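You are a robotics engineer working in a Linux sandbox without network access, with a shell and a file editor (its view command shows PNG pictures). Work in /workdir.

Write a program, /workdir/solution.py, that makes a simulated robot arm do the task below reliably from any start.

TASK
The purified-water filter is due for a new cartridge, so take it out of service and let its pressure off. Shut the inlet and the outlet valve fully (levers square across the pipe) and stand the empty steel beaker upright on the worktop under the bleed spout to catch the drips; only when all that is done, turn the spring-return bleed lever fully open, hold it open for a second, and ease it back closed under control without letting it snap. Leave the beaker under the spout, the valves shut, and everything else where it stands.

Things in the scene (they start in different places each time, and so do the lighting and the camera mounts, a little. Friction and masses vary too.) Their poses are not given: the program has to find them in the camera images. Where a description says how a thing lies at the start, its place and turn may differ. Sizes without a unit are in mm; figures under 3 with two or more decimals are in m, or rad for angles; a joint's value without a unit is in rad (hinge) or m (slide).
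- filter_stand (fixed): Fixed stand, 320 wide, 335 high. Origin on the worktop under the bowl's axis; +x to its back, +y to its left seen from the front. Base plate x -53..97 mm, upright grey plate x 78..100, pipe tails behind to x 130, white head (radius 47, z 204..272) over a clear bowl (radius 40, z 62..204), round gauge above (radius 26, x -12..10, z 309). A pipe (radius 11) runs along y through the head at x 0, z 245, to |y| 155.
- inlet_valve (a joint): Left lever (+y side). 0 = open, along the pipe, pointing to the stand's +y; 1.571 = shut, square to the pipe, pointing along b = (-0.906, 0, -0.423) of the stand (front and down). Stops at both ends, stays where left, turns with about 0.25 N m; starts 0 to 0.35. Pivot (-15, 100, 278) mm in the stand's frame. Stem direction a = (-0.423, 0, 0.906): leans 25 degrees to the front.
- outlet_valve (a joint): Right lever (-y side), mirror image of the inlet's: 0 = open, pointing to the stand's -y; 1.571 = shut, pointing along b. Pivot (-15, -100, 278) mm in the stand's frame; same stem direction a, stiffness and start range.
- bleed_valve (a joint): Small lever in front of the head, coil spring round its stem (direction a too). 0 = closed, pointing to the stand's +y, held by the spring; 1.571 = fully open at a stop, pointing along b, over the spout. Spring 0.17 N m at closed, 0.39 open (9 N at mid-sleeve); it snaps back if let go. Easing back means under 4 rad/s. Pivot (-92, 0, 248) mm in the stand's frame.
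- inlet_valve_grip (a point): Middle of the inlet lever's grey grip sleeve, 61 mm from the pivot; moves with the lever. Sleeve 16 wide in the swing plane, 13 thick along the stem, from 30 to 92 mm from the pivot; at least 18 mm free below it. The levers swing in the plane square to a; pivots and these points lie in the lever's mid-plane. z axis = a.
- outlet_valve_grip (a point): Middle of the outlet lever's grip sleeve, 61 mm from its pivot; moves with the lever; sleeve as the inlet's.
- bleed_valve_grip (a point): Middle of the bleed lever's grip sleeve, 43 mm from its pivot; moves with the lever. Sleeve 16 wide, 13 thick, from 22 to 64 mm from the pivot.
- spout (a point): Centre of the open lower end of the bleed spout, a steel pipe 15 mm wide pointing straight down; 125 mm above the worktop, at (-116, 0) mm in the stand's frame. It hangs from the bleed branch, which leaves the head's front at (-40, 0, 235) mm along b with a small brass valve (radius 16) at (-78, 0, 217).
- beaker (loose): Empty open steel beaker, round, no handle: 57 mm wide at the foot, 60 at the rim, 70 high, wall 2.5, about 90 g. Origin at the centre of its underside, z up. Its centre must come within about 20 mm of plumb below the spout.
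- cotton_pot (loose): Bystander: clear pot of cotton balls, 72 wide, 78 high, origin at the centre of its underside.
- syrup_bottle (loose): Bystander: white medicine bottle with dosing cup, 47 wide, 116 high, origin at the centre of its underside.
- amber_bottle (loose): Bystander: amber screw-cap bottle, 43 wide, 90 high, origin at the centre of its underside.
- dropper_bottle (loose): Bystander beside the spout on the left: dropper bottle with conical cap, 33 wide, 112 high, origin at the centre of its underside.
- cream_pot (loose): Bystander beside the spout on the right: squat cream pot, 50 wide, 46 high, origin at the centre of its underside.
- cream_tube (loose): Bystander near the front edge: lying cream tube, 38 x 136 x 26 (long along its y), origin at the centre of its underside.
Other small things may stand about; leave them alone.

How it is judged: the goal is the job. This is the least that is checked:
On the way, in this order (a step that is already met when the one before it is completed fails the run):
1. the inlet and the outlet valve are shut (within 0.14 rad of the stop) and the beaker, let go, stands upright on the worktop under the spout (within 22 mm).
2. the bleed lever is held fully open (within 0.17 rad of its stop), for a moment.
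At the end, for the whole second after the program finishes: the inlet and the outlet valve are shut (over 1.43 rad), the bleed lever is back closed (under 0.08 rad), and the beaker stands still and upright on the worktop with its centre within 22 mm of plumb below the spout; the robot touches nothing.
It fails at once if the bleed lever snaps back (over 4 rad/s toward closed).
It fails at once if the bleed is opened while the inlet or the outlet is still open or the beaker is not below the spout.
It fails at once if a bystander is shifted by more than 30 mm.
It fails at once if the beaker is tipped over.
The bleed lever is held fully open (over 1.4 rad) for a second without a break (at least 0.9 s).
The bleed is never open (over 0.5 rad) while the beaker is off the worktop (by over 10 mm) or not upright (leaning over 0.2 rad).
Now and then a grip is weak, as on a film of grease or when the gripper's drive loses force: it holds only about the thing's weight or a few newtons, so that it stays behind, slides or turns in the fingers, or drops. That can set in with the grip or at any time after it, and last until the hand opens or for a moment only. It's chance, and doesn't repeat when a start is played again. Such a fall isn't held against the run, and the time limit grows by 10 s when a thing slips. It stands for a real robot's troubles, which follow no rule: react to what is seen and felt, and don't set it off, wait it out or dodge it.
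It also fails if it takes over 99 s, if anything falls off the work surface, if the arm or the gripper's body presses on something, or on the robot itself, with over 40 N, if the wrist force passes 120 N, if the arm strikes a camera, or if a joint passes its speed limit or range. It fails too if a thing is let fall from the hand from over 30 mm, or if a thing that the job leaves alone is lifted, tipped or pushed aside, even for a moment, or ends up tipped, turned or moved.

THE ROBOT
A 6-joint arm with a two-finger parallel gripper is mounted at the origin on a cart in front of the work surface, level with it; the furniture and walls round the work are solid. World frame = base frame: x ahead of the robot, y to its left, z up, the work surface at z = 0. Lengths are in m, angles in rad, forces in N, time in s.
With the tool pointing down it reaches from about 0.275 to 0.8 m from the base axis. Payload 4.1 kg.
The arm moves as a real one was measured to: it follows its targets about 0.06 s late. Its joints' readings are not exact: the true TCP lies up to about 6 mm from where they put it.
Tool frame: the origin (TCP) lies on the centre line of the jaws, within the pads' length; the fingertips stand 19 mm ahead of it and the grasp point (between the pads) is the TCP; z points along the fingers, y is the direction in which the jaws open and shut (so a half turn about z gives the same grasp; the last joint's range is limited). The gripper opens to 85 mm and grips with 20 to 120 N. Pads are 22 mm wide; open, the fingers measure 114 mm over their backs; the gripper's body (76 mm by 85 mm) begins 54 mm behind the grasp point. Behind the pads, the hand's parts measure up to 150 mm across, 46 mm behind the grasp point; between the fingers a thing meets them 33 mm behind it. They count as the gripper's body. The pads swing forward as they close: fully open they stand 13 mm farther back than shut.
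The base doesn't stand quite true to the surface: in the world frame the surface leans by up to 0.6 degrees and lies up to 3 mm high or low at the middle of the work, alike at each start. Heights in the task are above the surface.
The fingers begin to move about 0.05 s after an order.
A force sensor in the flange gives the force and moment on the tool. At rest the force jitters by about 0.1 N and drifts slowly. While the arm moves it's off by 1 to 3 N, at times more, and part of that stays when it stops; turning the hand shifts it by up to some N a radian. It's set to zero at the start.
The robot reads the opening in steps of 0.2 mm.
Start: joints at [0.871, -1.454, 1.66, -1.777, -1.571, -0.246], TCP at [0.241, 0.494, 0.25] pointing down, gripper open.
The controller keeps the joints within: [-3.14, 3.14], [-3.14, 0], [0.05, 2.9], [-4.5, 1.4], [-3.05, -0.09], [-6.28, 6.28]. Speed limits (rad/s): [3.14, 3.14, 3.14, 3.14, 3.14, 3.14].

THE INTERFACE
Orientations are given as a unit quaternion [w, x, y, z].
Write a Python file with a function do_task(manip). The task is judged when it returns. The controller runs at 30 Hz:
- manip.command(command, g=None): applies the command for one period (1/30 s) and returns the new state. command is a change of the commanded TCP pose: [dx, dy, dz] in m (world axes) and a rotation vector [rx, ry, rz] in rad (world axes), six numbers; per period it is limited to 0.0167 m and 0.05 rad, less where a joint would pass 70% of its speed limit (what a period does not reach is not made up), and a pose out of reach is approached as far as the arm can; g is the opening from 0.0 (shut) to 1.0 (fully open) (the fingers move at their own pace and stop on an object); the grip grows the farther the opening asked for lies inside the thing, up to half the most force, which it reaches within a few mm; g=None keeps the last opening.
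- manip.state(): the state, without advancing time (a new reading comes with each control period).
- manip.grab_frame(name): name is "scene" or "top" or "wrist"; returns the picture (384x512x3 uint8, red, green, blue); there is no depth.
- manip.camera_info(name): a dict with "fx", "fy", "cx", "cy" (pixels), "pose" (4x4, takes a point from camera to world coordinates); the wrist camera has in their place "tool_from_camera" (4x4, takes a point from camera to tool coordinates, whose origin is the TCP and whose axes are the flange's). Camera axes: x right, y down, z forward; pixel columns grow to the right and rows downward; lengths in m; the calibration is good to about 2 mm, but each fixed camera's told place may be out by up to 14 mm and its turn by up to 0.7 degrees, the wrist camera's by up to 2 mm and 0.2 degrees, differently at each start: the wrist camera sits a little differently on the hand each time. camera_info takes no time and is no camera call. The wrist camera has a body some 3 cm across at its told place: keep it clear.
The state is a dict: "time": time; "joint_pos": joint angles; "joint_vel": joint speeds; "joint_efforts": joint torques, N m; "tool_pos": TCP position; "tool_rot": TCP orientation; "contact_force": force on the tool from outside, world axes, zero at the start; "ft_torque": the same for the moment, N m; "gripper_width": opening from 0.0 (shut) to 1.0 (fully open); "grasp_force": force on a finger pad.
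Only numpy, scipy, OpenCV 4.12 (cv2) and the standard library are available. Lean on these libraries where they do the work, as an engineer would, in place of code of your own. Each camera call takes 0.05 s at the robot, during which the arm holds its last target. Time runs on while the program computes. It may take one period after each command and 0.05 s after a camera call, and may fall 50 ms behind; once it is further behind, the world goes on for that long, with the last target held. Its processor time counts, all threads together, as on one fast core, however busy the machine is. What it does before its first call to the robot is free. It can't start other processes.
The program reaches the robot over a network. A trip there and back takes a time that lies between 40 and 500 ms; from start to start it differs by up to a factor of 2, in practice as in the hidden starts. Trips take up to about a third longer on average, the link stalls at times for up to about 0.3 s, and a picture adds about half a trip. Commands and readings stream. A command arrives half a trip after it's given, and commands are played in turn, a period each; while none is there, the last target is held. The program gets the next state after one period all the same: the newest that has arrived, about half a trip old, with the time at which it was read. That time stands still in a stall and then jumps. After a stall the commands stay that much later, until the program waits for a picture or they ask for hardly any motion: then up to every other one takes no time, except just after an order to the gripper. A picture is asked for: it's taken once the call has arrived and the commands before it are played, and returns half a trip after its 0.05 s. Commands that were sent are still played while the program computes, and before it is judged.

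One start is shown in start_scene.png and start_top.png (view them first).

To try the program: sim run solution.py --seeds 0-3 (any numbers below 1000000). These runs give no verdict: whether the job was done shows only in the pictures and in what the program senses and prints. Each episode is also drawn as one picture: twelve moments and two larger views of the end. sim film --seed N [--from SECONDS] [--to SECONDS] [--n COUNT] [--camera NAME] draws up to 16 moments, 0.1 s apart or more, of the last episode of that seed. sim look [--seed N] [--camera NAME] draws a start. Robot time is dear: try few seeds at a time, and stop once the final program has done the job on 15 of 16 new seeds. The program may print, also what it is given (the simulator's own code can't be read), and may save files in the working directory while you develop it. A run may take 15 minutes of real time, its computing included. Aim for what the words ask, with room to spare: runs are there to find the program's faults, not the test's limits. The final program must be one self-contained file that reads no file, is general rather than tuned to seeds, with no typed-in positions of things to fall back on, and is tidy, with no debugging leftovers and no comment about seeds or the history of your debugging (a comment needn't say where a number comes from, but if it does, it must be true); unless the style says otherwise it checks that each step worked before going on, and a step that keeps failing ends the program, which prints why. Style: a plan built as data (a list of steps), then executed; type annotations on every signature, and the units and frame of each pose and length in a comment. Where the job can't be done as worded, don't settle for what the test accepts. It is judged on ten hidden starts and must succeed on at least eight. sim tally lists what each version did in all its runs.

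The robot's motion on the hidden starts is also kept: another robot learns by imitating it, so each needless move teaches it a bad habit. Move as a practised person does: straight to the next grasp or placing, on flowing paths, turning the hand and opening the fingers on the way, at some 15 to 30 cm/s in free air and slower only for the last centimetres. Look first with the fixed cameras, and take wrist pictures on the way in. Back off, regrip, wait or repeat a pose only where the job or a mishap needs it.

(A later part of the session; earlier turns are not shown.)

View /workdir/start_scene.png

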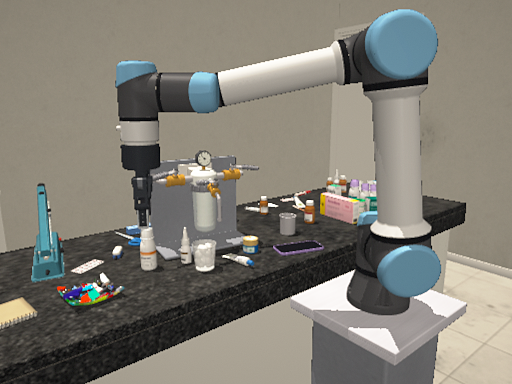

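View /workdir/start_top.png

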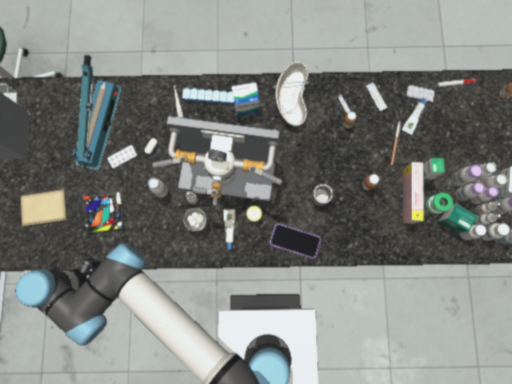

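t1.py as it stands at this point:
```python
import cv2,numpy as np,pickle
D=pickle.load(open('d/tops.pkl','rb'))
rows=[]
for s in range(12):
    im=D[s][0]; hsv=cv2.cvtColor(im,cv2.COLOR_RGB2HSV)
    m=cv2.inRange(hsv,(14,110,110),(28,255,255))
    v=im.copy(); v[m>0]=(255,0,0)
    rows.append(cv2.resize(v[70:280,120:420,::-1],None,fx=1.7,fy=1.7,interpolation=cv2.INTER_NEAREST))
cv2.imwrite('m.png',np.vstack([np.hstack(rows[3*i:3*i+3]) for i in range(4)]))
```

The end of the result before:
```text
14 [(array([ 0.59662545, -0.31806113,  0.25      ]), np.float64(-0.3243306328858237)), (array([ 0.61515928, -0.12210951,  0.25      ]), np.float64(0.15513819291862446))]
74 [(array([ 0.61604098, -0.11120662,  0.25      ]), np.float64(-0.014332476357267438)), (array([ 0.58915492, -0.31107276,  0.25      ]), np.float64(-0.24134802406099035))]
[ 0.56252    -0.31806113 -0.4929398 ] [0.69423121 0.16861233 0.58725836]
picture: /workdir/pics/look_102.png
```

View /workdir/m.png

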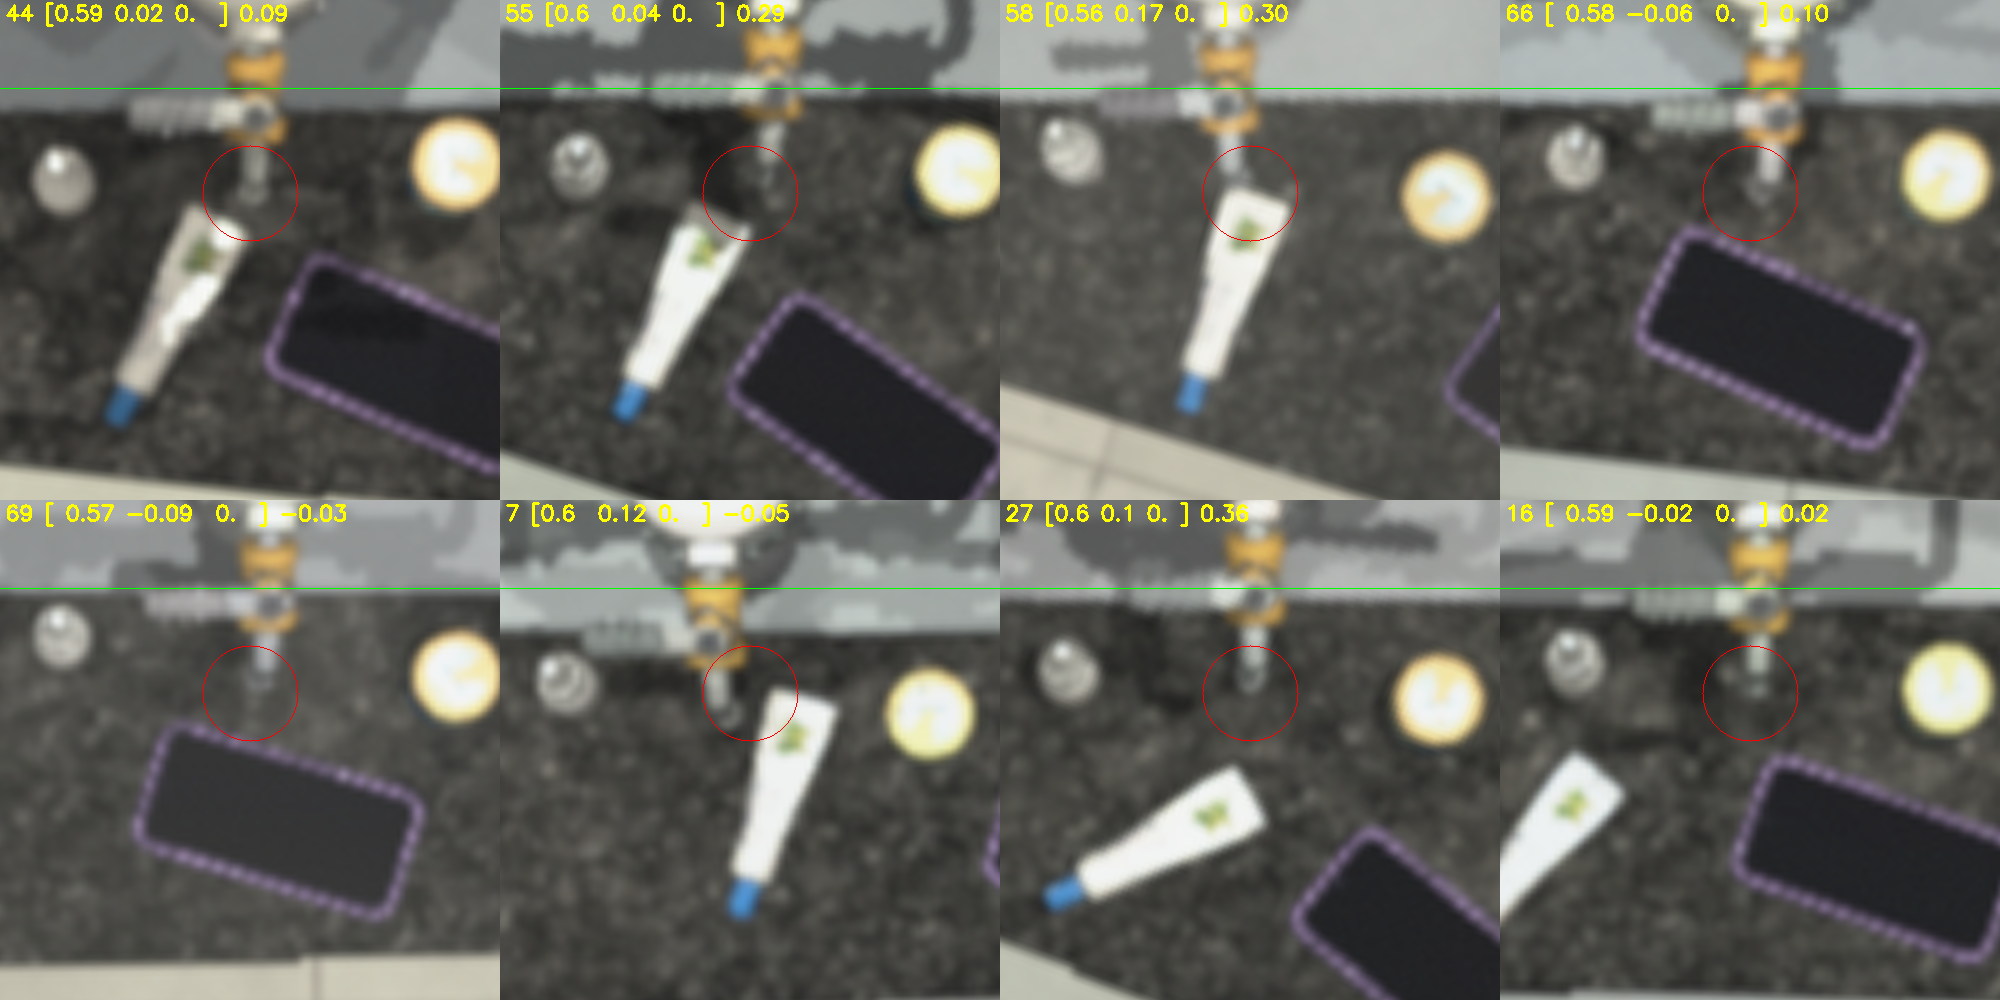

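```bash
cd /workdir; cat > solution.py <<'E'
"""Take a water filter out of service: shut both valves, set the beaker under the spout, bleed it.

Units are m, rad, N and s throughout; image coordinates are in pixels. Frames:
  world  the robot's base frame: x ahead, y left, z up.
  stand  origin on the worktop under the bowl's axis, x to the stand's back, y to its left, z up.
  tool   origin at the TCP, z along the fingers, y along the jaws, x toward the wrist camera.
A hand pose is [x, y, z, heading, tilt, spin]: the TCP in the world frame (m), the azimuth that the
fingers lean toward, their lean from straight down, and the hand's turn about their axis (rad).
"""
from __future__ import annotations

import itertools
from dataclasses import dataclass, replace
from typing import Any, Callable

import cv2
import numpy as np
from scipy.interpolate import BSpline
from scipy.ndimage import map_coordinates
from scipy.optimize import least_squares
from scipy.spatial.transform import Rotation

Array = np.ndarray
State = dict[str, Any]

# ---------------------------------------------------------------------------------- the things

UP = np.array([0.0, 0.0, 1.0])                 # unit vector, world and stand frame
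LEFT = np.array([0.0, 1.0, 0.0])               # unit vector, stand frame
STEM = np.array([-0.423, 0.0, 0.906])          # unit vector, stand frame: the levers' axis
FRONT = np.array([-0.906, 0.0, -0.423])        # unit vector, stand frame: a lever at its far stop
STEM_TILT = float(np.arctan2(-STEM[0], STEM[2]))   # rad, from the vertical
QUARTER = np.pi / 2                            # rad, a lever's travel
SLEEVE_WIDTH = 0.016                           # m
SPOUT = np.array([-0.116, 0.0, 0.0])           # m, stand frame: the worktop plumb below the spout
BEAKER_HEIGHT, RIM_RADIUS, FOOT_RADIUS = 0.070, 0.030, 0.0285   # m


def circle(radius: float, count: int) -> Array:
    """Points (m) on a circle about the origin in the xy plane."""
    turn = np.linspace(0, 2 * np.pi, count, endpoint=False)
    return radius * np.c_[np.cos(turn), np.sin(turn), np.zeros(count)]


def barrel(centre: list[float], axis: Array, half_length: float, radius: float) -> Array:
    """Points on both end circles of a cylinder that lies square to the stems (m, stand frame)."""
    ring = circle(radius, 36) @ np.array([STEM, np.cross(axis, STEM), axis])
    return np.vstack([ring - half_length * axis, ring + half_length * axis]) + centre


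@dataclass(frozen=True)
class Valve:
    name: str
    pivot: Array    # m, stand frame
    side: float     # +1 if the lever at angle 0 points to the stand's +y, -1 if to its -y
    reach: float    # m, from the pivot to where the sleeve is gripped
    brass: Array    # m, stand frame: points that outline the brass body

    def lever(self, angle: float | Array) -> Array:
        """Unit vector along the lever (stand frame) at `angle` (rad)."""
        angle = np.asarray(angle)[..., None]
        return self.side * np.cos(angle) * LEFT + np.sin(angle) * FRONT

    def tangent(self, angle: float | Array) -> Array:
        """Unit vector (stand frame) in which the sleeve moves as `angle` (rad) grows."""
        return self.lever(np.asarray(angle) + QUARTER)


INLET = Valve("inlet", np.array([-0.015, 0.1, 0.278]), 1, 0.058, barrel([0, 0.1, 0.245], LEFT, 0.028, 0.0175))
OUTLET = Valve("outlet", np.array([-0.015, -0.1, 0.278]), -1, 0.058, barrel([0, -0.1, 0.245], LEFT, 0.028, 0.0175))
BLEED = Valve("bleed", np.array([-0.092, 0.0, 0.248]), 1, 0.045, barrel([-0.078, 0, 0.217], FRONT, 0.020, 0.0145))

# The stand's solid shape with both valves shut (m, stand frame). Rods are (end, end, radius).
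STAND_RODS = np.array([
    [-0.116, 0, 0.131, -0.116, 0, 0.195, 0.009],          # spout
    [-0.040, 0, 0.235, -0.105, 0, 0.205, 0.016],          # bleed branch
    [-0.092, 0, 0.248, -0.092, 0.058, 0.248, 0.012],      # bleed lever
    [0, 0, 0.090, 0, 0, 0.245, 0.048],                    # bowl and head
    [0, 0, 0.290, 0, 0, 0.309, 0.028],                    # gauge
    [0, -0.152, 0.245, 0, 0.152, 0.245, 0.018],           # pipe and valve bodies
    [0, 0.155, 0.245, 0.1, 0.155, 0.245, 0.014],          # pipe tails
    [0, -0.155, 0.245, 0.1, -0.155, 0.245, 0.014],
    [-0.015, 0.1, 0.278, -0.093, 0.1, 0.242, 0.010],      # shut levers
    [-0.015, -0.1, 0.278, -0.093, -0.1, 0.242, 0.010],
])
# Boxes are (low corner, high corner): the base plate, and the upright plate with the pipes behind it.
STAND_BOXES = np.array([[[-0.053, -0.16, 0], [0.097, 0.16, 0.012]], [[0.078, -0.16, 0], [0.13, 0.16, 0.335]]])
PHONE_HEIGHT, TUBE_HEIGHT, POT_HEIGHT, TALL_HEIGHT = 0.012, 0.026, 0.046, 0.118   # m

# ----------------------------------------------------------------------------------- the robot

PERIOD = 1 / 30                                # s
FULL_OPENING = 0.085                           # m
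LEVER_OPENING, BEAKER_OPENING = 0.040, 0.078   # m, between the pads on the way in and out
LEVER_SQUEEZE, BEAKER_SQUEEZE = 0.002, 0.006   # m, how far inside the thing the jaws are ordered
GRIP_HEIGHT = 0.048                            # m, of the TCP above the beaker's underside
SHOULDER_HEIGHT, UPPER_ARM, FOREARM = 0.163, 0.425, 0.392       # m
WRIST_SIDE, WRIST_LINK, HAND_LENGTH = 0.134, 0.100, 0.2544      # m
ELBOW_LIMIT = 2.9                              # rad
MAX_TURN_RATE, MAX_JOINT_RATE = 1.35, 1.8      # rad/s
FREE_SPEED, CARRY_SPEED, NEAR_SPEED = 0.28, 0.20, 0.07          # m/s

# Balls (x, y, z, radius; m, tool frame) that cover the hand, opened for the beaker, and the wrist.
HAND_BALLS = np.array(
    [[0, s * y, z, r] for s in (-1, 1)
     for y, z, r in ((0.043, 0.0, 0.012), (0.046, -0.022, 0.014), (0.055, -0.046, 0.019), (0.036, -0.070, 0.020))]
    + [[x, y, -0.066, 0.012] for x in (-0.026, 0.026) for y in (-0.016, 0.0, 0.016)]
    + [[0, 0, z, 0.042] for z in (-0.095, -0.130, -0.170, -0.210)]
    + [[0.066, -0.012, -0.124, 0.022]])
WRIST_RADIUS, UPPER_ARM_RADIUS, BASE_RADIUS = 0.048, 0.055, 0.075   # m


class StepFailed(Exception):
    """A step's check failed; the step may be tried again."""


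class GiveUp(Exception):
    """The job cannot go on safely."""


# ------------------------------------------------------------------------------------ geometry

def hand_axes(poses: Array) -> Array:
    """World-from-tool rotation matrices of hand poses."""
    angles = poses[..., 3:].reshape(-1, 3) * [1, -1, 1]
    return (Rotation.from_euler("ZYZ", angles).as_matrix() * [1, -1, -1]).reshape(*poses.shape[:-1], 3, 3)


def shifted(pose: Array, offset: Array) -> Array:
    """Hand poses moved by `offset` (m, world frame)."""
    return pose + np.concatenate([offset, np.zeros_like(offset)], axis=-1)


def backed_off(pose: Array, distance: float) -> Array:
    """Hand poses drawn back by `distance` (m) along the fingers."""
    return shifted(pose, -distance * hand_axes(pose)[..., 2])


def spline(knots: Array, count: int) -> Array:
    """`count` poses along the smooth curve from the first to the last of `knots`, drawn toward the others."""
    size = knots.shape[-2]
    degree = min(3, size - 1)
    breaks = np.r_[np.zeros(degree), np.linspace(0, 1, size - degree + 1), np.ones(degree)]
    return BSpline.design_matrix(np.linspace(0, 1, count), breaks, degree).toarray() @ knots


def rod_distance(points: Array, start: Array, end: Array) -> Array:
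    """Distance (m) from points to a line segment given in the same frame."""
    along, offset = end - start, points - start
    share = np.clip(np.einsum("...i,...i", offset, along) / np.einsum("...i,...i", along, along), 0, 1)
    offset = offset - share[..., None] * along
    return np.sqrt(np.einsum("...i,...i", offset, offset))


@dataclass(frozen=True)
class Stand:
    origin: Array   # m, world frame
    yaw: float      # rad, about the world's z

    @property
    def axes(self) -> Array:
        """World-from-stand rotation matrix."""
        return Rotation.from_rotvec(self.yaw * UP).as_matrix()

    def to_world(self, points: Array) -> Array:
        """Points (m) from the stand frame to the world frame."""
        return points @ self.axes.T + self.origin

    def pose(self, point: Array, spin: float | Array) -> Array:
        """Hand poses with the TCP at `point` (m, stand frame), the fingers along the stems, and `spin` (rad)."""
        angles = np.stack(np.broadcast_arrays(self.yaw, STEM_TILT, spin), axis=-1)
        return np.concatenate([self.to_world(point), angles], axis=-1)

    def lever_pose(self, valve: Valve, angle: float | Array) -> Array:
        """Hand poses that hold the lever at `angle` (rad), the camera over the pivot's side."""
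        point = valve.pivot + valve.reach * valve.lever(angle) + 0.002 * STEM
        return self.pose(point, valve.side * (np.asarray(angle) - QUARTER))

    def distance(self, points: Array) -> Array:
        """Distance (m) from points (m, world frame) to the stand."""
        local = (points - self.origin) @ self.axes
        gaps = [rod_distance(local, rod[:3], rod[3:6]) - rod[6] for rod in STAND_RODS]
        for low, high in STAND_BOXES:
            outside = local - np.clip(local, low, high)
            gaps.append(np.sqrt(np.einsum("...i,...i", outside, outside)))
        return np.min(gaps, axis=0)


@dataclass(frozen=True)
class Posture:
    joints: Array    # rad, the first five joints
    fold: Array      # m, by how much the arm could still fold or swing in toward its base
    wrist: Array     # m, world frame: centres of the balls that cover the wrist
    shoulder: Array  # m, world frame: the upper arm's two ends
    elbow: Array


def posture(poses: Array) -> Posture:
    """The arm's elbow-up inverse kinematics for hand poses."""
    fingers = hand_axes(poses)[..., 2]
    outer = poses[..., :3] - HAND_LENGTH * fingers
    radius = np.hypot(outer[..., 0], outer[..., 1])
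    pan = np.arctan2(outer[..., 1], outer[..., 0]) - np.arcsin(np.minimum(WRIST_SIDE / radius, 1))
    ahead = np.stack([np.cos(pan), np.sin(pan), 0 * pan], axis=-1)
    side = np.cross(UP, ahead)
    link = np.cross(fingers, side)
    link /= np.linalg.norm(link, axis=-1, keepdims=True)
    inner = outer - WRIST_LINK * link
    out, rise = (inner * ahead).sum(-1), inner[..., 2] - SHOULDER_HEIGHT
    span = np.hypot(out, rise)
    bend = np.arccos(np.clip((span**2 - UPPER_ARM**2 - FOREARM**2) / (2 * UPPER_ARM * FOREARM), -1, 1))
    lift = np.arctan2(rise, out) + np.arctan2(FOREARM * np.sin(bend), UPPER_ARM + FOREARM * np.cos(bend))
    pitch = np.arctan2(link[..., 2], (link * ahead).sum(-1))
    joints = np.stack([pan, -lift, bend, lift - bend - pitch - QUARTER, -np.arccos((fingers * side).sum(-1))], -1)
    shoulder = SHOULDER_HEIGHT * UP + WRIST_SIDE * side
    elbow = shoulder + UPPER_ARM * (np.cos(lift)[..., None] * ahead + np.sin(lift)[..., None] * UP)
    wrist = np.stack([outer, outer - 0.05 * fingers, inner, inner - WRIST_SIDE * side], axis=-2)
    fold = np.minimum((ELBOW_LIMIT - bend) * FOREARM / 2, (radius - WRIST_SIDE - 0.02) / 2)
    return Posture(joints, fold, wrist, shoulder, elbow)


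# -------------------------------------------------------------------------------------- vision

@dataclass(frozen=True)
class View:
    image: Array    # RGB
    focal: Array    # pixels
    centre: Array   # pixels
    pose: Array     # 4x4, camera frame to world frame (m)

    def project(self, points: Array) -> Array:
        """Pixels of points (m, world frame)."""
        local = (points - self.pose[:3, 3]) @ self.pose[:3, :3]
        return local[..., :2] / local[..., 2:] * self.focal + self.centre

    def point_at(self, pixel: Array, height: float) -> Array:
        """The point (m, world frame) seen at a pixel, if its z is `height` (m)."""
        ray = self.pose[:3, :3] @ np.r_[(pixel - self.centre) / self.focal, 1]
        return self.pose[:3, 3] + ray * (height - self.pose[2, 3]) / ray[2]

    def sample(self, layer: Array, points: Array) -> Array:
        """Values of a one-channel image where points (m, world frame) appear."""
        pixels = self.project(points).reshape(len(points), -1, 2).astype(np.float32)
        values = cv2.remap(layer, pixels, None, cv2.INTER_LINEAR, borderMode=cv2.BORDER_REPLICATE)
        return values.reshape(points.shape[:-1])

    def log_brightness(self, blur: float) -> Array:
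        """Brightness on a log scale, so that an edge counts alike in light and shade; `blur` in pixels."""
        grey = cv2.cvtColor(self.image, cv2.COLOR_RGB2GRAY).astype(np.float32)
        return np.log(cv2.GaussianBlur(grey, (0, 0), blur) + 20)

    def brass(self, saturation: int) -> Array:
        """Mask of the brass-coloured pixels."""
        return cv2.inRange(cv2.cvtColor(self.image, cv2.COLOR_RGB2HSV), (14, saturation, 70), (31, 255, 255))


def outline_error(view: View, model: Array, pixels: Array) -> Array:
    """By how many pixels the projected `model` (m, world frame) sticks out past `pixels`, all the way round."""
    ways = circle(1.0, 48)[:, :2].T
    return (view.project(model) @ ways).max(0) - (pixels @ ways).max(0) - 0.3


def brass_pixels(view: View, mask: Array, model: Array) -> Array:
    """Pixels of the blobs in `mask` whose centres lie on or near `model` (m, world frame)."""
    count, labels, stats, centres = cv2.connectedComponentsWithStats(mask)
    outline = view.project(model)
    middle = outline.mean(0)
    size = np.linalg.norm(outline - middle, axis=1).max()
    near = [i for i in range(1, count)
            if np.linalg.norm(centres[i] - middle) < size and stats[i, cv2.CC_STAT_AREA] > 0.02 * size**2]
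    if not near:
        raise StepFailed("no brass valve body is in sight")
    return cv2.convexHull(cv2.findNonZero(np.isin(labels, near).astype(np.uint8)))[:, 0].astype(float)


def find_stand(view: View) -> Stand:
    """The stand, from the three brass valve bodies in the top picture."""
    mask = view.brass(90)
    count, _, stats, centres = cv2.connectedComponentsWithStats(mask)
    height = INLET.brass[:, 2].mean()
    blobs = [view.point_at(centres[i], height) for i in range(1, count) if stats[i, cv2.CC_STAT_AREA] > 30]
    guesses = [Stand((left + right) / 2 - height * UP, np.arctan2(right[0] - left[0], left[1] - right[1]))
               for left, right in itertools.permutations(blobs, 2)
               if left[1] > right[1] and abs(np.linalg.norm(left - right) - 0.2) < 0.02]
    fits = []
    for guess in guesses:
        try:
            seen = [(valve, brass_pixels(view, mask, guess.to_world(valve.brass))) for valve in (INLET, OUTLET, BLEED)]
        except StepFailed:
            continue

        def error(x: Array) -> Array:
            stand = Stand(np.r_[x[:2], 0], x[2])
            return np.concatenate([outline_error(view, stand.to_world(v.brass), pixels) for v, pixels in seen])

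        fits.append(least_squares(error, np.r_[guess.origin[:2], guess.yaw], loss="soft_l1", x_scale=0.01, ftol=1e-4))
    best = min(fits, key=lambda fit: fit.cost, default=None)
    if best is None or np.median(np.abs(best.fun)) > 1.5:
        raise StepFailed("the filter stand is not to be seen from above")
    return Stand(np.r_[best.x[:2], 0], best.x[2])


def refine_stand(view: View, stand: Stand, valve: Valve) -> Stand:
    """The stand, moved so that the valve's brass body matches a wrist picture."""
    mask = view.brass(130)
    model = stand.to_world(valve.brass)
    shift = np.zeros(3)   # m, world frame
    for loss in ("soft_l1", "cauchy"):
        pixels = brass_pixels(view, mask, model + shift)
        fit = least_squares(lambda x: np.r_[outline_error(view, model + x, pixels), x[2] / 0.01],
                            shift, loss=loss, x_scale=0.001, ftol=1e-4)
        shift = fit.x
    if np.median(np.abs(fit.fun)) > 1.5 or abs(shift[2]) > 0.02:
        raise StepFailed(f"the {valve.name} valve does not match the wrist picture")
    return replace(stand, origin=stand.origin + shift)


def find_lever(view: View, stand: Stand, valve: Valve) -> float:
    """The angle (rad) at which the two sides of a main lever's sleeve show best in a wrist picture."""
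    angles = np.arange(-0.06, QUARTER + 0.06, 0.01)
    along = np.linspace(0.035, 0.087, 27)[:, None]   # m from the pivot
    axis = valve.pivot + along * valve.lever(angles)[:, None]
    brightness = view.log_brightness(0.8)

    def band(offset: float) -> Array:
        return view.sample(brightness, stand.to_world(axis + offset * valve.tangent(angles)[:, None]))

    edges = [np.minimum(np.abs(band(s * 0.0062) - band(s * 0.0098)), 0.4).mean(1) for s in (-1, 1)]
    rough = sum(np.abs(np.diff(band(offset), axis=1)).mean(1) for offset in (-0.005, 0.0, 0.005))
    return float(np.clip(angles[np.argmax(np.minimum(*edges) + sum(edges) - 0.5 * rough)], 0, QUARTER))


def grid(centre: Array, half_x: float, half_y: float, step: float) -> Array:
    """A level grid of points round `centre`, x down the rows (all in m, in the frame of `centre`)."""
    x, y = np.meshgrid(*(step * np.arange(-round(h / step), round(h / step) + 1) for h in (half_x, half_y)),
                       indexing="ij")
    return centre + np.stack([x, y, 0 * x], axis=-1)


def refine_beaker(view: View, guess: Array, span: float) -> Array:
    """The foot of the upright beaker, within `span` (m) of `guess` (m, world frame), from a wrist picture."""
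    foot = guess
    for half, step, band in ((span, 0.003, 0.003), (0.004, 0.0005, 0.0012)):   # m
        ways = circle(1.0, 48)
        model = np.vstack([RIM_RADIUS * ways + BEAKER_HEIGHT * UP, FOOT_RADIUS * ways])
        sight = foot + GRIP_HEIGHT * UP - view.pose[:3, 3]
        hull = model[cv2.convexHull(view.project(foot + model).astype(np.float32), returnPoints=False)[:, 0]]
        hull = np.vstack([np.linspace(a, b, 1 + int(np.linalg.norm(b - a) / 0.007), endpoint=False)
                          for a, b in zip(hull, np.roll(hull, -1, axis=0))])
        normals = np.cross(np.roll(hull, -1, axis=0) - np.roll(hull, 1, axis=0), sight)
        normals *= np.sign((normals * (hull - hull.mean(0))).sum(1, keepdims=True))
        normals *= band / np.linalg.norm(normals, axis=1, keepdims=True)
        places = grid(foot, half, half, step).reshape(-1, 1, 3)
        brightness = view.log_brightness(band * 700)
        edge = view.sample(brightness, places + hull - normals) - view.sample(brightness, places + hull + normals)
        best = np.argmax(np.tanh(edge / 0.4).mean(1))
        foot = places[best, 0]
    if (edge[best] > 0.1).mean() < 0.6:
        raise StepFailed("the beaker is not to be seen standing where it should")
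    return foot


MAP_STEP = 0.0025                              # m


def worktop_grid(stand: Stand) -> Array:
    """The points (m, world frame) at which the worktop round the stand is mapped."""
    return grid(stand.origin * [1, 0, 1] - [0.1, 0, 0], 0.34, 0.6, MAP_STEP)


def find_beaker(view: View, stand: Stand) -> Array:
    """The beaker's foot (m, world frame): the thin bright ring of its rim in the top picture."""
    points = worktop_grid(stand)
    flat = view.sample(view.log_brightness(0.3), points + BEAKER_HEIGHT * UP)

    def ring(radius: float) -> Array:
        return np.stack([cv2.warpAffine(flat, np.array([[1, 0, -y], [0, 1, -x]]), flat.shape[::-1],
                                        borderMode=cv2.BORDER_REPLICATE)
                         for x, y, _ in circle(radius / MAP_STEP, 16)])

    rim = ring(RIM_RADIUS - 0.001)
    outer = np.clip(rim - ring(RIM_RADIUS + 0.007), -0.3, 0.35).mean(0)
    inner = np.clip(rim - ring(RIM_RADIUS - 0.008), -0.15, 0.2).mean(0)
    score = np.minimum(outer, 2.5 * inner + 0.1) + inner
    if score.max() < 0.2:
        raise StepFailed("the beaker is not to be seen from above")
    return points[np.unravel_index(np.argmax(score), score.shape)]


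@dataclass(frozen=True)
class Clutter:
    corner: Array                # m, stand's origin to the map's first cell, world axes
    layers: dict[float, Array]   # height (m) -> signed distance (m) to the footprints of things that high

    def distance(self, offsets: Array) -> Array:
        """Distance (m) to the nearest thing from points given as offsets from the stand's origin (m, world axes)."""
        cells = np.moveaxis((offsets - self.corner)[..., :2] / MAP_STEP, -1, 0)
        gaps = []
        for height, layer in self.layers.items():
            beside, above = map_coordinates(layer, cells, order=1, mode="nearest"), offsets[..., 2] - height
            gaps.append(np.hypot(np.maximum(beside, 0), np.maximum(above, 0)) + np.minimum(np.maximum(beside, above), 0))
        return np.min(gaps, axis=0)


def loose_things(view: View, stand: Stand, beaker: Array) -> Array:
    """Mask of the top picture: what stands out from the dark worktop, less the stand and the beaker."""
    value = view.image.max(2)
    chroma = value - view.image.min(2)
    background = cv2.medianBlur(value, 71).astype(float)
    mask = ((value > 1.3 * np.minimum(background, 100) + 18) | (chroma > 32)).astype(np.uint8)
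    ball = np.vstack([np.roll(circle(1.0, 12), axis, axis=1) for axis in range(3)])
    solids = [np.vstack([rod[:3] + rod[6] * ball, rod[3:6] + rod[6] * ball]) for rod in STAND_RODS[:-2]]
    solids += [np.array(list(itertools.product(*box.T))) for box in STAND_BOXES]
    solids += [np.vstack([valve.pivot + 0.012 * ball, valve.pivot + 0.09 * valve.lever(angle) + 0.01 * ball])
               for valve in (INLET, OUTLET) for angle in (0.0, 0.18, 0.35)]
    solids = [stand.to_world(solid) for solid in solids]
    solids.append(beaker + np.vstack([circle(RIM_RADIUS, 16), circle(RIM_RADIUS, 16) + BEAKER_HEIGHT * UP]))
    for solid in solids:
        hull = cv2.convexHull(view.project(solid).round().astype(np.int32))
        cv2.fillConvexPoly(mask, hull, 0)
        cv2.polylines(mask, [hull], True, 0, 3)
    return mask


def map_clutter(view: View, stand: Stand, beaker: Array) -> Clutter:
    """Footprints and heights of the things to keep clear of, from the top picture."""
    points = worktop_grid(stand)
    mask = loose_things(view, stand, beaker)
    floor = view.sample(mask, points).mean(1) > 0.5
    edge = points[np.flatnonzero(floor[:len(floor) // 2]).max(initial=0), 0, 0] + 0.012   # m, world x
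    off_worktop = view.project(np.array([[edge, -1, 0], [edge, 1, 0], [0, 1, 0], [0, -1, 0]]))
    cv2.fillConvexPoly(mask, off_worktop.round().astype(np.int32), 0)

    hsv = cv2.cvtColor(view.image, cv2.COLOR_RGB2HSV)
    blue = cv2.inRange(hsv, (95, 90, 60), (118, 255, 255)) > 0
    yellow = cv2.inRange(hsv, (15, 45, 110), (40, 255, 255)) > 0
    pixel_size = view.pose[2, 3] / view.focal[0]   # m on the worktop
    outlines = {height: np.zeros_like(mask) for height in (PHONE_HEIGHT, TUBE_HEIGHT, POT_HEIGHT, TALL_HEIGHT)}
    for contour in cv2.findContours(mask, cv2.RETR_EXTERNAL, cv2.CHAIN_APPROX_SIMPLE)[0]:
        if cv2.contourArea(contour) < 12:
            continue
        blob = cv2.drawContours(np.zeros_like(mask), [contour], 0, 1, cv2.FILLED) > 0
        hull = cv2.fillConvexPoly(np.zeros_like(mask), cv2.convexHull(contour), 1) > 0
        width, length = np.sort(cv2.minAreaRect(contour)[1]) * pixel_size
        if length > 0.06 and width < 0.10 and mask[hull].mean() < 0.45:
            outlines[PHONE_HEIGHT][hull] = 255
        elif 0.10 < length < 0.16 and width < 0.05 and blue[blob].any():
            outlines[TUBE_HEIGHT][blob] = 255
        elif width > 0.046 and length < 0.068 and yellow[blob].mean() > 0.2:
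            outlines[POT_HEIGHT][blob] = 255
        else:
            outlines[TALL_HEIGHT][blob] = 255

    layers = {}
    for height, outline in outlines.items():
        # An upright thing's footprint lies within its outline at every level; the outline is one pixel too fat.
        outline = cv2.erode(outline, np.ones((2, 2), np.uint8)) if height < POT_HEIGHT else outline
        inside = np.minimum(*(view.sample(outline, points + share * height * UP) for share in (0.3, 0.65))) > 127
        layers[height] = MAP_STEP * (cv2.distanceTransform(np.uint8(~inside), cv2.DIST_L2, 5).clip(0, 200)
                                     - cv2.distanceTransform(np.uint8(inside), cv2.DIST_L2, 5))
    return Clutter(points[0, 0] - stand.origin, layers)


# ------------------------------------------------------------------------------- path planning

THING_MARGIN, STAND_MARGIN, ARM_MARGIN = 0.022, 0.016, 0.025   # m, the clearances aimed for
LEAST_CLEARANCE = 0.002                        # m, a path with less is refused
SET_DOWN_HEIGHT = 0.007                        # m above the worktop, where feeling for it begins
PLUMB_LIMIT = 0.016                            # m, the farthest from plumb that the beaker is aimed
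# Points (m, from the TCP, world axes) on the foot and the rim of the held beaker.
HELD_BEAKER = np.vstack([circle(FOOT_RADIUS, 12), circle(RIM_RADIUS, 12) + BEAKER_HEIGHT * UP]) - GRIP_HEIGHT * UP


@dataclass(frozen=True)
class Fetch:
    """Knots (hand poses) of the beaker's journey."""
    approach: Array   # from where the wrist picture is taken to the grasp
    carry: Array      # from the grasp to just above the place under the spout


@dataclass(frozen=True)
class Planner:
    stand: Stand
    clutter: Clutter

    def gaps(self, points: Array, radii: Array | float) -> list[tuple[Array, float]]:
        """(clearances, margin aimed for) of balls (m, world frame) from the loose things and from the stand."""
        return [(self.clutter.distance(points - self.stand.origin) - radii, THING_MARGIN),
                (self.stand.distance(points) - radii, STAND_MARGIN)]

    def robot_gaps(self, poses: Array) -> list[tuple[Array, float]]:
        """(clearances, margin aimed for), in m, of the robot at hand poses, its own links included."""
        arm = posture(poses)
        hand = poses[..., None, :3] + HAND_BALLS[:, :3] @ np.swapaxes(hand_axes(poses), -1, -2)
        radii = np.r_[HAND_BALLS[:, 3], np.full(arm.wrist.shape[-2], WRIST_RADIUS)]
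        upper = rod_distance(arm.wrist, arm.shoulder[..., None, :], arm.elbow[..., None, :]) - UPPER_ARM_RADIUS
        base = rod_distance(arm.wrist, 0 * UP, SHOULDER_HEIGHT * UP) - BASE_RADIUS
        own = np.concatenate([upper, base, arm.wrist[..., 2]], axis=-1) - WRIST_RADIUS
        return (self.gaps(np.concatenate([hand, arm.wrist], axis=-2), radii)
                + [(own, ARM_MARGIN), (arm.fold[..., None], ARM_MARGIN)])

    @staticmethod
    def optimise(judge: Callable[[Array], tuple[list[tuple[Array, float]], Array]], starts: Array,
                 scale: Array, bounds: tuple[Array, Array], what: str) -> Array:
        """The parameters that best trade effort against clearance; `judge` gives both for a batch of them."""
        def residuals(batch: Array) -> Array:
            gaps, effort = judge(batch)
            crowding = [np.linalg.norm(np.maximum(margin - gap, 0) ** 2 / margin, axis=-1) for gap, margin in gaps]
            return np.concatenate([30 * part for part in crowding] + [effort], axis=-1)

        def jacobian(x: Array) -> Array:
            values = residuals(np.vstack([x, x + np.diag(0.01 * scale)]))
            return (values[1:] - values[0]).T / (0.01 * scale)

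        for index in np.argsort((residuals(starts) ** 2).sum(1))[:4]:
            best = least_squares(lambda x: residuals(x[None])[0], starts[index], jacobian, bounds,
                                 x_scale=scale, ftol=3e-3, max_nfev=25).x
            if min(gap.min() for gap, _ in judge(best[None])[0]) > LEAST_CLEARANCE:
                return best
        raise GiveUp(f"there is no clear way {what}")

    @staticmethod
    def effort(paths: Array) -> Array:
        """Residuals that favour short, smooth paths, for a batch of paths of hand poses."""
        steps = np.diff(paths, axis=1) * [1, 1, 1, 0.1, 0.2, 0.05] * np.sqrt(paths.shape[1])
        return np.concatenate([steps, 2 * np.diff(steps, axis=1)], axis=1).reshape(len(paths), -1)

    def route(self, head: list[Array], goal: Array) -> Array:
        """Knots of a clear path for the empty hand that starts with the hand poses `head` and ends at `goal`."""
        straight = np.linspace(head[-1], goal, 4)[1:3]

        def knots(batch: Array) -> Array:
            whole = np.tile(np.vstack([*head, straight, goal]), (len(batch), 1, 1))
            whole[:, -3:-1, :5] += batch.reshape(-1, 2, 5)
            return whole

        def judge(batch: Array) -> tuple[list[tuple[Array, float]], Array]:
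            paths = spline(knots(batch), 24)
            return self.robot_gaps(paths), self.effort(paths)

        starts = np.array([np.tile(np.r_[self.stand.axes @ [-out, 0, up], turn, 0], 2) for out, up, turn
                           in itertools.product((0, 0.06, 0.12, 0.2), (0, 0.08, 0.16), (-0.4, 0, 0.4))])
        limit = np.tile([0.3, 0.3, 0.3, 1.0, 0.35], 2)   # m and rad
        best = self.optimise(judge, starts, limit / 4, (-limit, limit), "for the hand")
        return knots(best[None])[0]

    def free_spot(self) -> Array:
        """The place for the beaker's foot (m, world frame): nearest to plumb where nothing lies in the way."""
        offsets = grid(np.zeros(3), PLUMB_LIMIT, PLUMB_LIMIT, 0.001).reshape(-1, 3)
        offsets = offsets[np.linalg.norm(offsets, axis=1) <= PLUMB_LIMIT]
        spots = self.stand.to_world(SPOUT + offsets)
        room = self.clutter.distance(spots - self.stand.origin) - FOOT_RADIUS
        best = np.argmax(3 * np.minimum(room, 0.006) - np.linalg.norm(offsets, axis=1))
        if room[best] < 0:
            raise GiveUp("something that has to stay where it is lies under the spout")
        return spots[best]

    def fetch(self, beaker: Array) -> Fetch:
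        """How to grasp the beaker with its foot at `beaker` (m, world frame) and carry it, low and upright.

        The hand leans, so that it fits under the spout. The parameters are that tilt, the headings at the
        grasp, on the way and at the spout (rad), then the slope of the approach, the first lift and three
        knots' offsets from the straight line (m, world axes).
        """
        spot = self.free_spot()
        ends = np.array([beaker, spot + SET_DOWN_HEIGHT * UP]) + GRIP_HEIGHT * UP
        line = ends[0] + np.array([[0], [0], [0.3], [0.7], [1], [1]]) * (ends[1] - ends[0])

        def knots(batch: Array) -> tuple[Array, Array]:
            tilt, first, bulge, last, slope, lift = batch[:, :6].T
            carry = np.zeros((len(batch), 6, 6))
            carry[..., :3] = line
            carry[:, 1, 2] += lift
            carry[:, 2:5, :3] += batch[:, 6:].reshape(-1, 3, 3)
            carry[..., 3] = np.c_[first, first, (2 * first + last) / 3 + bulge, (first + 2 * last) / 3 + bulge, last, last]
            carry[..., 4] = tilt[:, None]
            grasp = carry[:, 0]
            look = shifted(grasp, slope[:, None] * UP - (0.11 - 0.7 * slope[:, None]) * hand_axes(grasp)[..., 2])
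            return np.stack([look, (look + grasp) / 2, grasp], axis=1), carry

        def judge(batch: Array) -> tuple[list[tuple[Array, float]], Array]:
            approach, carry = knots(batch)
            path = spline(carry, 26)
            placed = shifted(path[:, -1:], -SET_DOWN_HEIGHT * UP)
            others = np.concatenate([spline(approach, 5), backed_off(placed, 0.03), backed_off(placed, 0.065)], axis=1)
            gaps = self.robot_gaps(np.concatenate([path, others], axis=1))
            gaps += self.gaps(path[:, 1:, None, :3] + HELD_BEAKER, 0.0)
            height = path[..., 2] - path[:, :1, 2]
            wishes = [0.5 * height, 3 * np.minimum(height[:, 3:-4] - 0.025, 0), 0.3 * (batch[:, :1] - 0.82),
                      0.05 * (batch[:, 1:2] - bearing), 0.1 * (batch[:, 3:4] - self.stand.yaw), batch[:, 4:5] - 0.05]
            return gaps, np.concatenate([self.effort(path), *wishes], axis=-1)

        bearing = np.arctan2(beaker[1], beaker[0])   # rad, world frame
        starts = np.array([
            np.r_[0.82, bearing + first, 0, self.stand.yaw + last, 0.04, up + 0.01,
                  (np.array([[-out, 0, up], [-out / 2 - 0.06, 0, up], [-0.04, 0, 0.025]]) @ self.stand.axes.T).ravel()]
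            for first, last, (out, up) in itertools.product(
                np.linspace(-1.2, 1.2, 9), (-0.5, 0, 0.5), ((0, 0.045), (0.09, 0.045), (0.02, 0.09), (0, 0.16)))])
        low = np.r_[0.75, bearing - 1.5, -0.8, self.stand.yaw - 1.0, 0.0, 0.035, np.tile([-0.25, -0.25, 0.01], 3)]
        high = np.r_[1.05, bearing + 1.5, 0.8, self.stand.yaw + 1.0, 0.07, 0.25, np.full(9, 0.25)]
        scale = np.r_[0.1, 0.3, 0.3, 0.3, np.full(11, 0.04)]
        best = self.optimise(judge, starts, scale, (low, high), "to bring the beaker under the spout")
        return Fetch(*(part[0] for part in knots(best[None])))


# -------------------------------------------------------------------------------------- motion

def schedule(path: Array, speed: Array | float, end_pace: float = 0.0) -> Array:
    """One hand pose per period along a dense `path`, within `speed` (m/s) and the arm's rates.

    The motion eases in, and eases out to `end_pace`, a share of the greatest pace.
    """
    turns = Rotation.from_matrix(hand_axes(path))
    cost = np.max([np.linalg.norm(np.diff(path[:, :3], axis=0), axis=1) / speed,
                   (turns[1:] * turns[:-1].inv()).magnitude() / MAX_TURN_RATE,
                   np.abs(np.diff(posture(path).joints, axis=0)).max(1) / MAX_JOINT_RATE], axis=0)
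    clock = np.r_[0, np.cumsum(cost + 1e-6)]   # s, at the greatest pace
    ramp = 0.3                                 # s, from rest to the greatest pace
    pace = np.sqrt(np.minimum(np.minimum(2 * clock / ramp, 2 * (clock[-1] - clock) / ramp + end_pace**2), 1))
    times = np.r_[0, np.cumsum(2 * np.diff(clock) / (pace[1:] + pace[:-1]))]
    ticks = np.linspace(0, times[-1], int(times[-1] / PERIOD) + 2)[1:]
    return np.stack([np.interp(ticks, times, column) for column in path.T], axis=-1)


class Arm:
    """Streams hand poses to the robot and keeps the last one ordered."""

    def __init__(self, manip: Any) -> None:
        self.manip = manip
        self.state: State = manip.state()
        across = self.axes[:, 0]
        self.pose = np.r_[self.state["tool_pos"], 0, 0, np.arctan2(across[1], across[0])]   # it starts upright

    @property
    def axes(self) -> Array:
        """The measured world-from-tool rotation matrix."""
        return Rotation.from_quat(self.state["tool_rot"], scalar_first=True).as_matrix()

    @property
    def width(self) -> float:
        """The measured gap between the pads (m)."""
        return self.state["gripper_width"] * FULL_OPENING

    def step(self, pose: Array, opening: float | None = None) -> None:
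        """Order a hand pose, and optionally a gap between the pads (m), for one period."""
        turn = Rotation.from_matrix(hand_axes(pose) @ hand_axes(self.pose).T).as_rotvec()
        order = None if opening is None else opening / FULL_OPENING
        self.state = self.manip.command(np.r_[pose[:3] - self.pose[:3], turn], order)
        self.pose = pose

    def follow(self, poses: Array, stop: Callable[[], bool] | None = None) -> bool:
        """Order one hand pose per period; True if `stop` cut that short."""
        for pose in poses:
            self.step(pose)
            if stop is not None and stop():
                return True
        return False

    def move(self, knots: Array | list[Array], speed: float = FREE_SPEED, opening: float | None = None,
             gentle: bool = False, stop: Callable[[], bool] | None = None) -> bool:
        """Glide along `knots` (hand poses) at `speed` (m/s), setting `opening` (m) on the way.

        A gentle move slows down over its last centimetres. True if `stop` cut the move short.
        """
        path = spline(np.array(knots), 300)
        left = np.cumsum(np.linalg.norm(np.diff(path[:, :3], axis=0), axis=1)[::-1])[::-1]   # m
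        poses = schedule(path, np.interp(left, [0.012, 0.06], [NEAR_SPEED if gentle else speed, speed]))
        self.step(poses[0], opening)
        return self.follow(poses[1:], stop)

    def wait(self, seconds: float, until: Callable[[], bool] | None = None) -> bool:
        """Hold still for `seconds` of the robot's clock; True if `until` came about sooner."""
        end = self.state["time"] + seconds
        while self.state["time"] < end:
            if self.follow(self.pose[None], until):
                return True
        return False

    def holds(self, size: float) -> bool:
        """Whether the pads press on something about `size` (m) wide."""
        return self.state["grasp_force"] > 8 and abs(self.width - size) < 0.005

    def grip(self, size: float, squeeze: float) -> bool:
        """Close on a thing `size` (m) wide, ordering `squeeze` (m) less; True once it is held."""
        self.step(self.pose, size - squeeze)
        return self.wait(1.2, lambda: self.holds(size))

    def release(self, opening: float) -> None:
        """Open to `opening` (m) and wait until the pads have let go."""
        clear = min(self.width + 0.004, opening - 0.001)   # m
        self.step(self.pose, opening)
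        if not self.wait(1.5, lambda: self.width > clear):
            raise GiveUp("the gripper does not open")

    def look(self, camera: str) -> View:
        """A picture with the camera's pose."""
        image, info = self.manip.grab_frame(camera), self.manip.camera_info(camera)
        self.state = self.manip.state()
        if "pose" in info:
            pose = np.asarray(info["pose"])
        else:
            tool = np.vstack([np.c_[self.axes, self.state["tool_pos"]], [0, 0, 0, 1]])
            pose = tool @ info["tool_from_camera"]
        return View(image, np.array([info["fx"], info["fy"]]), np.array([info["cx"], info["cy"]]), pose)


# ------------------------------------------------------------------------------------- the job

SWING_RATE, EASE_RATE, FEEL_RATE = 1.2, 0.9, 0.2   # rad/s of a lever: swung, eased shut, and near a stop
FEEL_ZONE = 0.07                               # rad, either side of where a stop is expected
STOP_FORCE, TOUCH_FORCE = 7.0, 3.0             # N, the rises that tell a lever's stop and the worktop
BLEED_TIME = 1.05                              # s
PLUMB_ACCEPTED = 0.019                         # m


class Job:
    """What is known of the scene, and the actions that the plan is made of."""

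    stand: Stand       # as last seen
    beaker: Array      # m, world axes: the beaker's foot, from the stand's origin
    clutter: Clutter

    def __init__(self, manip: Any) -> None:
        self.arm = Arm(manip)
        self.way_out: list[Array] = []   # hand poses that lead clear of whatever was last let go

    def departure(self) -> list[Array]:
        """The first knots of the next free move."""
        knots, self.way_out = [self.arm.pose, *self.way_out], []
        return knots

    def let_go(self, opening: float) -> None:
        """Open the hand to `opening` (m); the next move first draws the fingers straight back."""
        self.arm.release(opening)
        self.way_out = [backed_off(self.arm.pose, distance) for distance in (0.03, 0.06)]

    def survey(self) -> None:
        """Find the stand, the beaker and the other things in the top picture."""
        view = self.arm.look("top")
        self.stand = find_stand(view)
        beaker = find_beaker(view, self.stand)
        self.clutter = map_clutter(view, self.stand, beaker)
        self.beaker = beaker - self.stand.origin
        Planner(self.stand, self.clutter).free_spot()

    def grip_lever(self, valve: Valve, angle: float) -> None:
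        """Come down on the lever, which stands at `angle` (rad), and take hold of its sleeve."""
        grasp = self.stand.lever_pose(valve, angle)
        self.arm.move([self.arm.pose, backed_off(grasp, 0.06), backed_off(grasp, 0.03), grasp], gentle=True)
        if not self.arm.grip(SLEEVE_WIDTH, LEVER_SQUEEZE):
            self.let_go(LEVER_OPENING)
            raise StepFailed(f"the {valve.name} lever is not held")

    def lever_angle(self, valve: Valve) -> float:
        """The angle (rad) of the lever in the hand, by the measured TCP."""
        local = (self.arm.state["tool_pos"] - self.stand.to_world(valve.pivot)) @ self.stand.axes
        return float(np.arctan2(local @ FRONT, valve.side * local @ LEFT))

    def swing(self, valve: Valve, end: float, rate: float, end_rate: float = 0.0) -> None:
        """Turn the held lever to `end` (rad) at `rate`, slowing to `end_rate` (rad/s)."""
        start = valve.side * self.arm.pose[5] + QUARTER
        path = self.stand.lever_pose(valve, np.linspace(start, end, 200))
        self.arm.follow(schedule(path, rate * valve.reach, end_rate / rate))

    def swing_to_stop(self, valve: Valve) -> bool:
        """Turn the held lever until its far stop is felt; True if it then is in the hand and at the stop."""
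        self.swing(valve, QUARTER - FEEL_ZONE, SWING_RATE, FEEL_RATE)
        way = self.stand.axes @ valve.tangent(QUARTER)
        loads: list[float] = []   # N, against the swing

        def at_stop() -> bool:
            loads.append(-self.arm.state["contact_force"] @ way)
            return loads[-1] > min(loads) + STOP_FORCE

        angles = QUARTER + np.arange(-FEEL_ZONE, FEEL_ZONE, FEEL_RATE * PERIOD)[1:]
        felt = self.arm.follow(self.stand.lever_pose(valve, angles), at_stop) or self.arm.wait(0.4, at_stop)
        angle = self.lever_angle(valve)
        if felt:
            self.swing(valve, angle, SWING_RATE)
        return felt and angle > QUARTER - 0.11 and self.arm.holds(SLEEVE_WIDTH)

    def shut(self, valve: Valve) -> None:
        """Look at a main valve on the way in, grip its lever and swing it to the stop."""
        look = self.stand.pose(valve.pivot + 0.045 * valve.lever(0.2) + 0.1 * STEM, -0.35 * valve.side)
        knots = self.departure()
        if len(knots) == 1:
            self.arm.pose = knots[0] = knots[0] + self.stand.yaw * np.array([0, 0, 0, 1, 0, -1]) * (knots[0][4] == 0)
        midway = (knots[-1] + look) / 2
        midway[2] = look[2] + 0.01
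        self.arm.move([*knots, midway, look], opening=LEVER_OPENING)
        view = self.arm.look("wrist")
        self.stand = refine_stand(view, self.stand, valve)
        self.grip_lever(valve, find_lever(view, self.stand, valve))
        done = self.swing_to_stop(valve)
        self.let_go(LEVER_OPENING)
        if not done:
            raise StepFailed(f"the {valve.name} lever was not brought to its stop")

    def grip_beaker(self) -> Array:
        """Look at the beaker on the way in and grip it; returns the knots (hand poses) to carry it along."""
        planner = Planner(self.stand, self.clutter)
        expected = self.stand.origin + self.beaker
        fetch = planner.fetch(expected)
        self.arm.move(planner.route(self.departure(), fetch.approach[0]), opening=BEAKER_OPENING)
        found = refine_beaker(self.arm.look("wrist"), expected, 0.045)
        self.beaker = found - self.stand.origin
        error = found - expected   # m, world axes
        if np.linalg.norm(error) > 0.018:
            raise StepFailed("the beaker stands too far from where the grasp was planned")
        self.arm.move([self.arm.pose, *shifted(fetch.approach[1:], error)], gentle=True)
        if not self.arm.grip(2 * RIM_RADIUS, BEAKER_SQUEEZE):
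            self.let_go(BEAKER_OPENING)
            raise StepFailed("the beaker is not held")
        return shifted(fetch.carry, np.outer([1, 1, 0.6, 0.2, 0, 0], error))

    def set_down(self) -> bool:
        """Lower the beaker until the worktop is felt; True if it was."""
        loads: list[float] = []   # N, upward

        def touched() -> bool:
            loads.append(self.arm.state["contact_force"][2])
            return loads[-1] > min(loads) + TOUCH_FORCE

        depths = np.arange(0, 2 * SET_DOWN_HEIGHT, 0.012 * PERIOD)   # m, at 12 mm/s
        return self.arm.follow(shifted(self.arm.pose, -np.outer(depths, UP)), touched) or self.arm.wait(0.3, touched)

    def place_beaker(self) -> None:
        """Stand the beaker under the spout, and check on it on the way up to the bleed lever."""
        carry = self.grip_beaker()
        lost = self.arm.move(carry, CARRY_SPEED, gentle=True, stop=lambda: not self.arm.holds(2 * RIM_RADIUS))
        if not lost:
            self.set_down()
        self.beaker = (self.arm.state["tool_pos"] - self.stand.origin) * [1, 1, 0]
        self.let_go(BEAKER_OPENING)
        if lost:
            raise StepFailed("the beaker slipped from the fingers")
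        look = self.stand.pose(BLEED.pivot + 0.04 * LEFT + 0.045 * FRONT + 0.095 * STEM, -0.45)
        self.arm.move(Planner(self.stand, self.clutter).route(self.departure(), look))
        view = self.arm.look("wrist")
        self.stand = refine_stand(view, self.stand, BLEED)
        plumb = self.stand.to_world(SPOUT)
        found = refine_beaker(view, plumb, 0.045)
        self.beaker = found - self.stand.origin
        if np.linalg.norm(found - plumb) > PLUMB_ACCEPTED:
            raise StepFailed("the beaker does not stand under the spout")

    def bleed(self) -> None:
        """Open the bleed lever to its stop, hold it there, and ease it back before letting go."""
        self.way_out = []
        self.arm.step(self.arm.pose, LEVER_OPENING)
        self.grip_lever(BLEED, 0.0)
        done = self.swing_to_stop(BLEED) and not self.arm.wait(BLEED_TIME, lambda: not self.arm.holds(SLEEVE_WIDTH))
        self.swing(BLEED, 0.0, EASE_RATE)
        self.arm.wait(0.3, lambda: self.lever_angle(BLEED) < 0.02)
        self.let_go(LEVER_OPENING)
        if not done:
            self.withdraw()
            raise StepFailed("the bleed lever was not held fully open")

    def withdraw(self) -> None:
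        """Draw the hand clear of what it last held."""
        if self.way_out:
            self.arm.move(self.departure())


@dataclass(frozen=True)
class Step:
    name: str
    action: Callable[..., None]   # a method of Job; raises StepFailed unless its own checks pass
    arguments: tuple = ()
    tries: int = 3


PLAN = [
    Step("survey the worktop", Job.survey),
    Step("shut the inlet valve", Job.shut, (INLET,)),
    Step("shut the outlet valve", Job.shut, (OUTLET,)),
    Step("stand the beaker under the spout", Job.place_beaker, tries=5),
    Step("bleed the filter", Job.bleed),
    Step("draw the hand clear", Job.withdraw),
]


def execute(job: Job, step: Step) -> None:
    """Run one step, again if its checks fail, until its tries are used up."""
    for attempt in range(1, step.tries + 1):
        try:
            return step.action(job, *step.arguments)
        except StepFailed as failure:
            print(f"{step.name}, try {attempt}: {failure}")
    raise GiveUp(f"it failed {step.tries} times")


def do_task(manip: Any) -> None:
    job = Job(manip)
    for step in PLAN:
        try:
            execute(job, step)
        except GiveUp as reason:
            print(f"Stopped: could not {step.name}: {reason}.")
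            job.withdraw()
            return
    print("Done: both valves are shut, the beaker is under the spout and the filter is bled.")
E
cat > t5.py <<'E'
import pickle,time,sys,numpy as np,cv2
from solution import *
cv2.setNumThreads(1)
D=pickle.load(open('d/tops.pkl','rb'))
def V(im,i):return View(im,np.array([i['fx'],i['fy']]),np.array([i['cx'],i['cy']]),i['pose'])
ims=[]
for s,(im,i) in D.items():
    v=V(im,i);t=time.process_time()
    try:
        st=find_stand(v);t1=time.process_time();b=find_beaker(v,st);t2=time.process_time();c=map_clutter(v,st,b);t3=time.process_time()
    except StepFailed as e: print(s,e);continue
    P=worktop_grid(st)
    r=np.dstack([v.sample(im[:,:,k].copy(),P+.04*UP) for k in(2,1,0)])
    for (h,l),col in zip(c.layers.items(),((255,0,255),(0,255,0),(255,255,0),(0,0,255))):
        cv2.drawContours(r,cv2.findContours(np.uint8(l<=0),cv2.RETR_LIST,1)[0],-1,col,1)
    px=lambda p:tuple(int(round(x)) for x in((p-P[0,0])[1::-1]/MAP_STEP))
    cv2.circle(r,px(b),3,(0,255,255),-1);cv2.circle(r,px(st.to_world(SPOUT)),11,(255,128,0),1)
    r=r[200:10:-1,440:40:-1].copy();cv2.putText(r,str(s),(5,20),0,.7,(0,255,255),2);ims.append(r)
    if s<3:print(t1-t,t2-t1,t3-t2,st)
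while len(ims)%40:ims.append(ims[0]*0)
for k in range(2):cv2.imwrite(f'm{k}.png',np.vstack([np.hstack(ims[40*k+5*i:40*k+5*i+5]) for i in range(8)]))
E
OMP_NUM_THREADS=1 python t5.py
```

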